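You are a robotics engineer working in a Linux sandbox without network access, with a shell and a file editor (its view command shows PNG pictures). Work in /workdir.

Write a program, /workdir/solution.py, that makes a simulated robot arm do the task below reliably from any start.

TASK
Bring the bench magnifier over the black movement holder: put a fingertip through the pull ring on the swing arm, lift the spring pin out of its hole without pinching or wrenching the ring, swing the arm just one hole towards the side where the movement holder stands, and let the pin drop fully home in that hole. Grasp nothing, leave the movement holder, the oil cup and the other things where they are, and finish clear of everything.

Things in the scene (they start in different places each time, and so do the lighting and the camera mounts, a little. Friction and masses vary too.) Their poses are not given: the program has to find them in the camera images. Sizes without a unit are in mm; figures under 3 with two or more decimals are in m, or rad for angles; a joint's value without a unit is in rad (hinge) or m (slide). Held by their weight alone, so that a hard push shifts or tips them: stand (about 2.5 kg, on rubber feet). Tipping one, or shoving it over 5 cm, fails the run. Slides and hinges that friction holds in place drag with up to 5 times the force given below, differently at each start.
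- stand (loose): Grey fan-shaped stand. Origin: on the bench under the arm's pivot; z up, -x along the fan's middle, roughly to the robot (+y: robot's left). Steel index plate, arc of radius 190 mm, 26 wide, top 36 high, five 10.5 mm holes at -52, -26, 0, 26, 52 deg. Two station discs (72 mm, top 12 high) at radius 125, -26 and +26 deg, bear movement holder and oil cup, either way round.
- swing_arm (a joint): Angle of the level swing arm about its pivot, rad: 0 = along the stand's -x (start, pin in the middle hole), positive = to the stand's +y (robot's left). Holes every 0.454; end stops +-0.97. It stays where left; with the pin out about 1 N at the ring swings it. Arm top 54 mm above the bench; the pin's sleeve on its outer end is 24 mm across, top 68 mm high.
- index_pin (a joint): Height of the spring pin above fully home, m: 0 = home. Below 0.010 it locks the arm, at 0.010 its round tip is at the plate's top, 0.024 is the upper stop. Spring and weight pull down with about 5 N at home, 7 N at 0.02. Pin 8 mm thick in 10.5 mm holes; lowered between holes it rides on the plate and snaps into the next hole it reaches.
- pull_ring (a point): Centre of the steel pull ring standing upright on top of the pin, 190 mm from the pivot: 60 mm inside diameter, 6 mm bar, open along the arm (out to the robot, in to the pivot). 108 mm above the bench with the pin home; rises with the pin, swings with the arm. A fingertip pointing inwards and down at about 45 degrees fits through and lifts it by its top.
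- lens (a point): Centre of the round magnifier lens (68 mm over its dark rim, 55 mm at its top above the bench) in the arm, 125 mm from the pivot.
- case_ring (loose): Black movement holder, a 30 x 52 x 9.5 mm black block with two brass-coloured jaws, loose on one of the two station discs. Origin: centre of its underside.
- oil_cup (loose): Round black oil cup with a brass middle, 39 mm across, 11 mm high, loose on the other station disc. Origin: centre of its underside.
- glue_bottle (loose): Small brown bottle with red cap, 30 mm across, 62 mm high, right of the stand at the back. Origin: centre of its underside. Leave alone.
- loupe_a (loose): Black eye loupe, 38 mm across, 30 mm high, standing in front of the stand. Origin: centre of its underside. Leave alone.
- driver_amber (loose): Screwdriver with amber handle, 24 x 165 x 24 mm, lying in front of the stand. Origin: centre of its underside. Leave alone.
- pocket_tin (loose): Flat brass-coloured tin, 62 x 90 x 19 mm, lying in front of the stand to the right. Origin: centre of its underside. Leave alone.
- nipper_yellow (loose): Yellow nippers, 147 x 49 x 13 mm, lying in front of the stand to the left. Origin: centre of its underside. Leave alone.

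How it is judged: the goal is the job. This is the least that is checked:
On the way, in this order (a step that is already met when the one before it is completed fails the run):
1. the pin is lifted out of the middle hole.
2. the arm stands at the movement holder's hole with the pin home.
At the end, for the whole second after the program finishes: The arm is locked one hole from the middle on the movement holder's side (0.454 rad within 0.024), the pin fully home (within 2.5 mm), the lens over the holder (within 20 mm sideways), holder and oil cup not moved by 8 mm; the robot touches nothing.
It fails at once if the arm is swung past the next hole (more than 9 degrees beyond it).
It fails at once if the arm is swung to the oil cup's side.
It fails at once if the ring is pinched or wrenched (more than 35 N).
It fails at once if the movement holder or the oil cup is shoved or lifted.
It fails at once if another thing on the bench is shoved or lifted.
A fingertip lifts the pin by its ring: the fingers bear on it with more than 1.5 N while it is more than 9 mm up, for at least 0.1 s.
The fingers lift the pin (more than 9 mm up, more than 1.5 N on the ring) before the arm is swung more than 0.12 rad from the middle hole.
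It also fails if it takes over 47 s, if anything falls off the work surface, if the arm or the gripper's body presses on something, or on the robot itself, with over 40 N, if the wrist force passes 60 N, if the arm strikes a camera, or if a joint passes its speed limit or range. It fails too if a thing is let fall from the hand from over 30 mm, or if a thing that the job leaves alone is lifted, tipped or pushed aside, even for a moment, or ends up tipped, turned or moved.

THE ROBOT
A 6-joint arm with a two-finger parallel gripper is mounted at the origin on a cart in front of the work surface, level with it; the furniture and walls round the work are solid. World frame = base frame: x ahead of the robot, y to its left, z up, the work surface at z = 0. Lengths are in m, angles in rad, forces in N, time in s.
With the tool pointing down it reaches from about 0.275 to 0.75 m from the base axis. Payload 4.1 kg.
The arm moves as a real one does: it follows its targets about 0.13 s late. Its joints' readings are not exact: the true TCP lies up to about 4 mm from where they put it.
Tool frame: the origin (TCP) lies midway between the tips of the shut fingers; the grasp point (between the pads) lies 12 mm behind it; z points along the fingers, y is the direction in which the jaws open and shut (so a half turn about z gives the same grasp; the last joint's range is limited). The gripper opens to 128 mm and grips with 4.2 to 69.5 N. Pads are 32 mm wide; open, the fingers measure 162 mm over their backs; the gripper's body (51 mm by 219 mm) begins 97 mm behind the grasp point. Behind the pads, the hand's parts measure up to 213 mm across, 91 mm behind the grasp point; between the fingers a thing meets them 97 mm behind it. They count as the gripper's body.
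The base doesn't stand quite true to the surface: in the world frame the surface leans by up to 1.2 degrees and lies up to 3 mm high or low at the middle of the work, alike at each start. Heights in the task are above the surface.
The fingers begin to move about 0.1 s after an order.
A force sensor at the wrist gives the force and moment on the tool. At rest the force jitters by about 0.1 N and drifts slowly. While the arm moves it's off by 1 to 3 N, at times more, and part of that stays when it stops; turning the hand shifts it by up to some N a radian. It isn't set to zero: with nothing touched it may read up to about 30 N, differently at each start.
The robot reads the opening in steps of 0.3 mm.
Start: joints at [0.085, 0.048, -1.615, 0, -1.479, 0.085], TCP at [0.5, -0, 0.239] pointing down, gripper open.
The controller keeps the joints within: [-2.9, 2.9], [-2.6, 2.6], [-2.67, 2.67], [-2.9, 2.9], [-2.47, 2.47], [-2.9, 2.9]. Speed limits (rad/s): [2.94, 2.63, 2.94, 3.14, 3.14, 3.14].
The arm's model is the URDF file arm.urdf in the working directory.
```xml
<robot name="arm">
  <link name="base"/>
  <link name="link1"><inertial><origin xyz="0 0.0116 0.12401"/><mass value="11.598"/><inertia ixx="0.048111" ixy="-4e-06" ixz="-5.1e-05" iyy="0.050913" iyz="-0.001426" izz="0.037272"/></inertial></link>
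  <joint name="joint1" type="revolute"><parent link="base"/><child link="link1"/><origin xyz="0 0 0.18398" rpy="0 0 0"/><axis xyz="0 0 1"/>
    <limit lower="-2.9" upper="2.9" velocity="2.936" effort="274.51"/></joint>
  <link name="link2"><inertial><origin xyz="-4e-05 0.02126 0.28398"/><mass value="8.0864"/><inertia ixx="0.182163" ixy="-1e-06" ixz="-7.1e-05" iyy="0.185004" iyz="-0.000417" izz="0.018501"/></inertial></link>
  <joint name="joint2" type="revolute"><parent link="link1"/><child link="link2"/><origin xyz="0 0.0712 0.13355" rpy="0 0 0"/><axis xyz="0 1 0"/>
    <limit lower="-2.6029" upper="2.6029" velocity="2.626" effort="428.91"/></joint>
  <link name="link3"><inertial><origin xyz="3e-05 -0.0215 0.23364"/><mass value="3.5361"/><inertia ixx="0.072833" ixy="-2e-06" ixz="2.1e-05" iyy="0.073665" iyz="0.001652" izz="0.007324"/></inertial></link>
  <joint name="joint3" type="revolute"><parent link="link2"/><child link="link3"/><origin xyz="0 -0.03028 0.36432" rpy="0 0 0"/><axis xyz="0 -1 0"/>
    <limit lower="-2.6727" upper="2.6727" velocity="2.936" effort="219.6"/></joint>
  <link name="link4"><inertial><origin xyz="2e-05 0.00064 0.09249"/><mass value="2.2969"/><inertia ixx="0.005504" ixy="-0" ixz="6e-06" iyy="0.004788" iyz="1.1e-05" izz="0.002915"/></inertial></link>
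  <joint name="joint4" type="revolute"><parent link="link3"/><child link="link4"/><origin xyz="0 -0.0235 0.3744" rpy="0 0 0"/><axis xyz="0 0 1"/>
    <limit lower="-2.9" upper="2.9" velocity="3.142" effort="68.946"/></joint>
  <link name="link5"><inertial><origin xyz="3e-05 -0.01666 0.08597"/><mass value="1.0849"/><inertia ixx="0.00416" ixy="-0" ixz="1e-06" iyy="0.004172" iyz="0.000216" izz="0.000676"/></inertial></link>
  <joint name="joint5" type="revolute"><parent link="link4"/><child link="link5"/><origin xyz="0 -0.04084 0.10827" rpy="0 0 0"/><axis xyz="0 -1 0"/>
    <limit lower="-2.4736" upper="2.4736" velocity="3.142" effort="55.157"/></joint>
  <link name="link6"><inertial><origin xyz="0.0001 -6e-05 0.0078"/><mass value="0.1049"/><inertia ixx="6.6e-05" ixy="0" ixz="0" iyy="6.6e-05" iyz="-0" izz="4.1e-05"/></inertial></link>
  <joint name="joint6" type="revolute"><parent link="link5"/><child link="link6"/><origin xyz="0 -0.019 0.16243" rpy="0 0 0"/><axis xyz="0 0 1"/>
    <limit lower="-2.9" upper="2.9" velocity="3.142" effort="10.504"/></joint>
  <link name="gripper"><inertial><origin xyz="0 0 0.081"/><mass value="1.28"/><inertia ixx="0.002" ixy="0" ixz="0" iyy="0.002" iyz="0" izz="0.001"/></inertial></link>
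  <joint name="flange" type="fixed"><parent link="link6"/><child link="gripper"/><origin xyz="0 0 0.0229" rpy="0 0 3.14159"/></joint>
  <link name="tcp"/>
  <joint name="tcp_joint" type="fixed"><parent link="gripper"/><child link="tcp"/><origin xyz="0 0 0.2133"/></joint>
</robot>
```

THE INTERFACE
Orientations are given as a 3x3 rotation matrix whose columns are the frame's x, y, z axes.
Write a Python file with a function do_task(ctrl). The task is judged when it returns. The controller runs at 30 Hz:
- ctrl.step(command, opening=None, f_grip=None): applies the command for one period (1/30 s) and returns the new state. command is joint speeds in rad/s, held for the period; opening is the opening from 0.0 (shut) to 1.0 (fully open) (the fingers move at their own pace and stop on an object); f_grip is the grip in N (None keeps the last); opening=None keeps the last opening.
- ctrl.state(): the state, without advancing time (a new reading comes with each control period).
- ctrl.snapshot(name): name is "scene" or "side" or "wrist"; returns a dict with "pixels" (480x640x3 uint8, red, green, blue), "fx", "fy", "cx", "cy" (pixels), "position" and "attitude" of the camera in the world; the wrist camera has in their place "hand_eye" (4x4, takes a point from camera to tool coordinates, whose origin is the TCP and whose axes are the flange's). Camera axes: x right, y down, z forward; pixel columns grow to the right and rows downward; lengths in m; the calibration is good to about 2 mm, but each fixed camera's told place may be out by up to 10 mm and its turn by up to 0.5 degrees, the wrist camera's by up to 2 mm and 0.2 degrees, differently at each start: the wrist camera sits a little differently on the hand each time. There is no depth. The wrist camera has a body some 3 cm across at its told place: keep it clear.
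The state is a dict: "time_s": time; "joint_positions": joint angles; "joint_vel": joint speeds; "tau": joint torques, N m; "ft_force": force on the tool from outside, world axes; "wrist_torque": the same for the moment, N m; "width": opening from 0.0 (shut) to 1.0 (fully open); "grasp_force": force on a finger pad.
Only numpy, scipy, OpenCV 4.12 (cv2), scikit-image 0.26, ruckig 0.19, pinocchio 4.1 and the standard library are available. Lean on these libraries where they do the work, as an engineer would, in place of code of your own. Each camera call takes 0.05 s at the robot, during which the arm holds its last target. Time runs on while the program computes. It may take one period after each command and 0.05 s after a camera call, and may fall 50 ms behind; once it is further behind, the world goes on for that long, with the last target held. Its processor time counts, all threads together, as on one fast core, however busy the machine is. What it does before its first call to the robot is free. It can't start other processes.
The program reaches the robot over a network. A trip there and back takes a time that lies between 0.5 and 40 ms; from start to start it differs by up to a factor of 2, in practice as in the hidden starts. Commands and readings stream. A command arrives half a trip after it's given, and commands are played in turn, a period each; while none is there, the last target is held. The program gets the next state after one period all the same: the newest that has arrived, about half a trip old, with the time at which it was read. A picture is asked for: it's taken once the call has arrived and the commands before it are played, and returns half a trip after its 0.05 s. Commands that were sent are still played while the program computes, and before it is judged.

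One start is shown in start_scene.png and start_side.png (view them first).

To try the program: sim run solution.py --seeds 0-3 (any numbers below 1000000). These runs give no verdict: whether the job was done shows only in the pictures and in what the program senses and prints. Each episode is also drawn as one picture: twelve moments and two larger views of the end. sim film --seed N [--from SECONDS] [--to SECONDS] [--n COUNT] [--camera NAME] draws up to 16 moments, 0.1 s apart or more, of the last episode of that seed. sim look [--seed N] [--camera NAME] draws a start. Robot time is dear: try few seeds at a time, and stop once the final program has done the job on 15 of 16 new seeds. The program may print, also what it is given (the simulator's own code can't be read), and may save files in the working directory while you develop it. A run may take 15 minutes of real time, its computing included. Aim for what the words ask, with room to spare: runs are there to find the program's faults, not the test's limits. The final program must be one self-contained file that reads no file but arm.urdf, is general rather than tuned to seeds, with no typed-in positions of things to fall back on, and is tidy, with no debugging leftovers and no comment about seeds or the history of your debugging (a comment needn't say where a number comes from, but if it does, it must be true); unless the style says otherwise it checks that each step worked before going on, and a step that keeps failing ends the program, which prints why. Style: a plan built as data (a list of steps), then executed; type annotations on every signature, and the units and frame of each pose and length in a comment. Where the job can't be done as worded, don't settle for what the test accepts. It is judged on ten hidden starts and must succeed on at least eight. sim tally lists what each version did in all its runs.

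View /workdir/start_scene.png

View /workdir/start_side.png

```bash
cd /workdir; ls -la; sim --help; sim run --help; sim look --help; sim film --help; nproc; python -V
```

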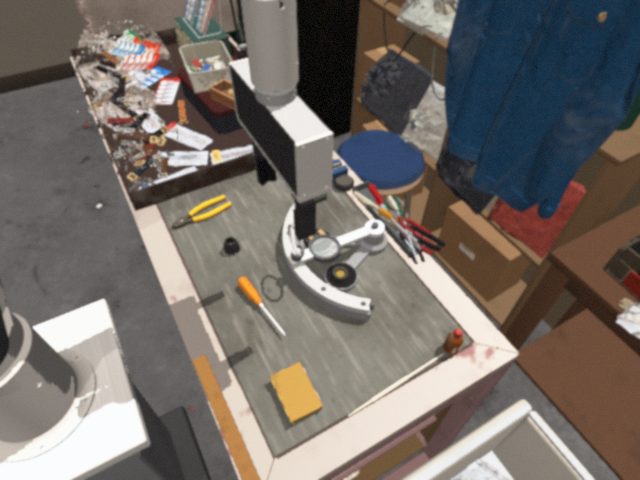

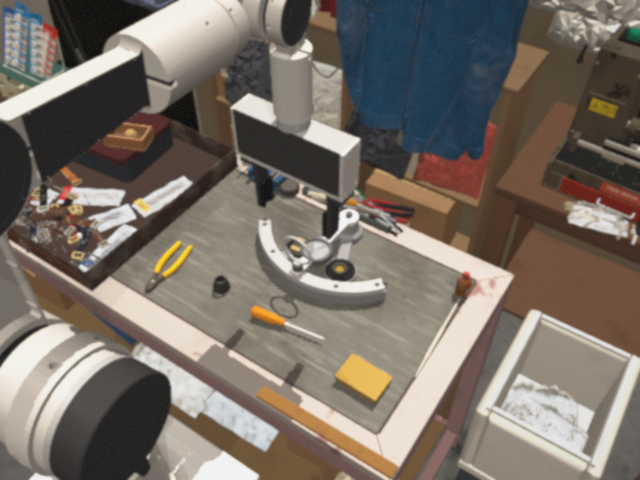

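```text
total 984
drwxr-xr-x  3 agent agent   4096 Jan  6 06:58 .
drwxr-xr-x 23 root  root    4096 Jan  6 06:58 ..
-rw-r--r--  1 agent agent   3057 Jan  1  1970 arm.urdf
drwxr-xr-x  2 agent agent   4096 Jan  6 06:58 pics
-rw-r--r--  1 agent agent 497826 Jan  1  1970 start_scene.png
-rw-r--r--  1 agent agent 489453 Jan  1  1970 start_side.png
usage: sim [-h] {run,look,film,tally} ...

positional arguments:
  {run,look,film,tally}

options:
  -h, --help            show this help message and exit
usage: sim run [-h] [--seeds SEEDS] [--film] program

positional arguments:
  program

options:
  -h, --help     show this help message and exit
  --seeds SEEDS
  --film
usage: sim look [-h] [--seed SEED] [--camera CAMERA]

options:
  -h, --help       show this help message and exit
  --seed SEED
  --camera CAMERA
usage: sim film [-h] [--seed SEED] [--from START] [--to STOP] [--n N]
                [--camera CAMERA]

options:
  -h, --help       show this help message and exit
  --seed SEED
  --from START
  --to STOP
  --n N
  --camera CAMERA
4
Python 3.13.15
```

```bash
cd /workdir; sim look --seed 0 --camera wrist; sim look --seed 1 --camera wrist; sim look --seed 1; sim look --seed 2 --camera side; ls pics; cat arm.urdf | head -5; sim tally
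```

```text
picture: /workdir/pics/look_1.png
picture: /workdir/pics/look_2.png
picture: /workdir/pics/look_3.png
picture: /workdir/pics/look_4.png
look_1.png
look_2.png
look_3.png
look_4.png
<robot name="arm">
  <link name="base"/>
  <link name="link1"><inertial><origin xyz="0 0.0116 0.12401"/><mass value="11.598"/><inertia ixx="0.048111" ixy="-4e-06" ixz="-5.1e-05" iyy="0.050913" iyz="-0.001426" izz="0.037272"/></inertial></link>
  <joint name="joint1" type="revolute"><parent link="base"/><child link="link1"/><origin xyz="0 0 0.18398" rpy="0 0 0"/><axis xyz="0 0 1"/>
    <limit lower="-2.9" upper="2.9" velocity="2.936" effort="274.51"/></joint>
no runs yet
```

View /workdir/pics/look_1.png

View /workdir/pics/look_2.png

View /workdir/pics/look_3.png

View /workdir/pics/look_4.png

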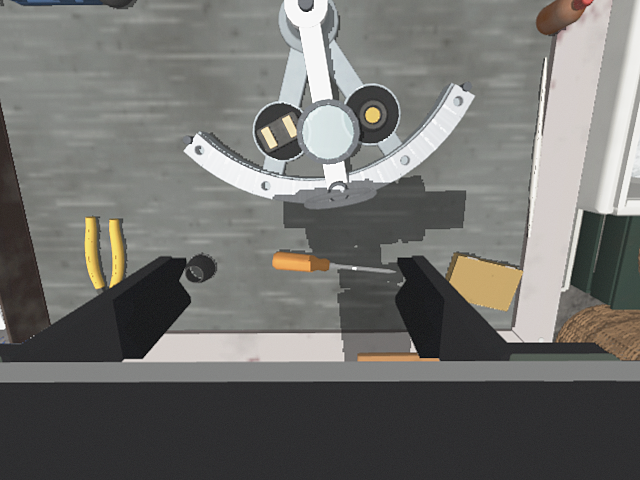

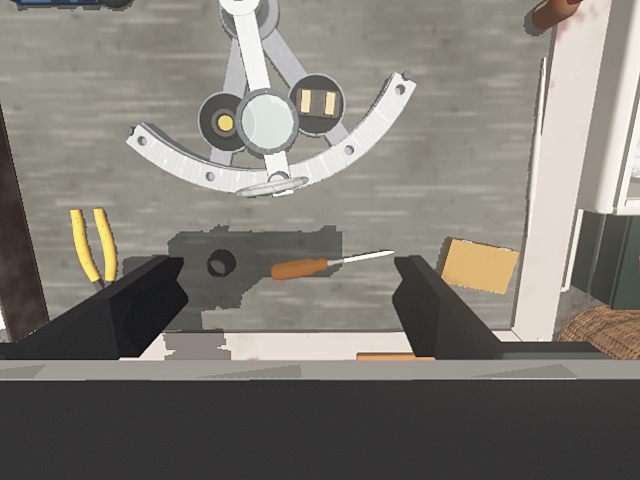

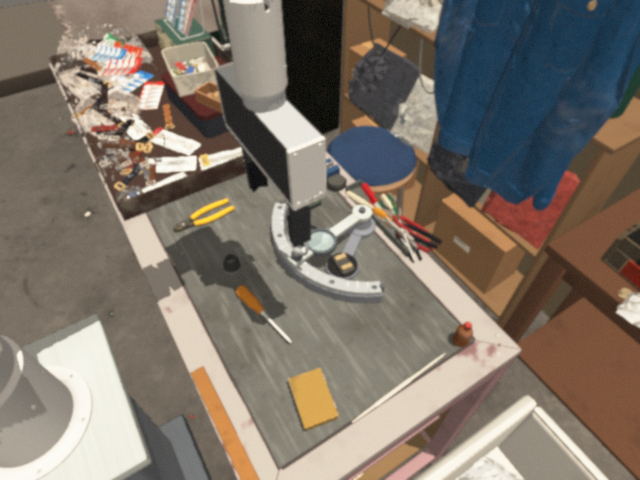

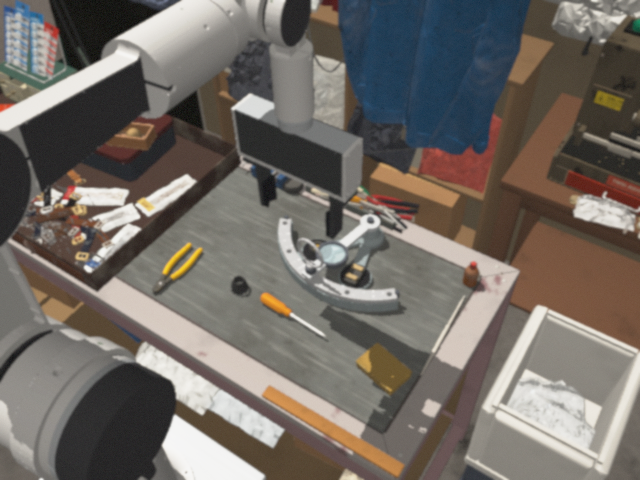

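```bash
cd /workdir; mkdir -p dev; cat > dev/probe.py <<'E'
import numpy as np, pickle, cv2, time
def do_task(ctrl):
    s=ctrl.state(); print(s)
    out={}
    for n in ("wrist","scene","side"):
        out[n]=ctrl.snapshot(n); print(n,{k:v for k,v in out[n].items() if k!="pixels"})
    out['s']=s
    for i in range(45):
        s=ctrl.step(np.zeros(6),0.0,20)
        if i%5==0: print(s['time_s'],s['width'],s['ft_force'],s['grasp_force'])
    out['closed']=ctrl.snapshot("wrist")
    k=int(time.time()*1000)%10**8
    pickle.dump(out,open(f"dev/p_{k}.pkl","wb"))
    cv2.imwrite("dev/p.png",np.hstack([out['wrist']['pixels'],out['closed']['pixels']])[:,:,::-1])
E
sim run dev/probe.py --seeds 0; ls dev
```

```text
seed 0: ran (3.04 s)
  peaks (forces smoothed over 0.04 s; joint_speed as a share of its limit): {'wrist_N': 0.02, 'joint_speed': 0.0}
  printed:
    {'time_s': 0.0, 'joint_positions': array([ 8.48931143e-02,  4.85642783e-02, -1.61559761e+00,  8.34606408e-05,
           -1.47894562e+00,  8.48822812e-02]), 'joint_vel': array([ 0.0018294 , -0.00088917, -0.0041098 , -0.00164431, -0.00218775,
           -0.00014308]), 'tau': array([ 2.07997767e-02, -3.21255737e+01,  3.03517493e+01, -1.40009866e+00,
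            8.17340611e-02,  4.33239446e-03]), 'ft_force': array([  3.57840113,   6.89755288, -11.55466796]), 'wrist_torque': array([ 0.12835806, -0.09054113, -0.01341363]), 'grasp_force': 0.0, 'width': 0.9995019455252918}
    wrist {'fx': 333.0520100485071, 'fy': 333.0520100485071, 'cx': 326.8240003209753, 'cy': 232.8566157818501, 'hand_eye': array([[-3.42630331e-04, -9.67515760e-01, -2.52810476e-01,
             7.83412938e-02],
           [ 9.99999791e-01, -4.69973002e-04,  4.43320342e-04,
             2.22339904e-02],
           [-5.47733516e-04, -2.52810272e-01,  9.67515719e-01,
            -1.92892903e-01],
           [ 0.00000000e+00,  0.00000000e+00,  0.00000000e+00,
             1.00000000e+00]])}
    scene {'fx': 446.67246782150966, 'fy': 446.67246782150966, 'cx': 321.74385100866823, 'cy': 238.73221698787253, 'position': array([ 0.28034977, -0.49448643,  0.78057272]), 'attitude': array([[ 0.84874105, -0.42531989,  0.31423179],
           [-0.52792239, -0.64710759,  0.55004519],
           [-0.03060338, -0.63273593, -0.77376267]])}
    side {'fx': 643.1210436569768, 'fy': 643.1210436569768, 'cx': 320.1059057485517, 'cy': 233.67665559383602, 'position': array([-0.17289348, -0.49030223,  1.05773293]), 'attitude': array([[ 0.53078179, -0.6339329 ,  0.56249425],
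           [-0.84724093, -0.38022031,  0.37096538],
           [-0.02129542, -0.67346982, -0.73890791]])}
    0.2167 0.9995019455252918 [  3.52878245   6.98298604 -11.56244161] 0.0
    0.3833 0.9108015564202333 [  3.63415089   6.80744781 -11.66416071] 0.0
    0.55 0.6447003891050583 [  3.50849225   6.69067015 -11.62349586] 0.0
    0.7167 0.3699455252918288 [  3.57984835   7.00633989 -11.45443207] 0.0
    0.8833 0.09519066147859921 [  3.50332971   6.97804049 -11.48592491] 0.0
    1.05 0.004326848249027237 [  3.4393177    6.74683015 -11.6647653 ] 0.0
    1.2167 0.004326848249027237 [  3.54323203   6.96452114 -11.5908321 ] 0.0
    1.3833 0.004326848249027237 [  3.47089185   6.8216186  -11.54668618] 0.0
    1.55 0.004326848249027237 [  3.6917126    6.79159468 -11.62055477] 0.0
seed 0 drawn, picture: /workdir/pics/film_1_0.png
1 run
p.png
p_18773121.pkl
probe.py
```

View /workdir/dev/p.png

View /workdir/pics/film_1_0.png

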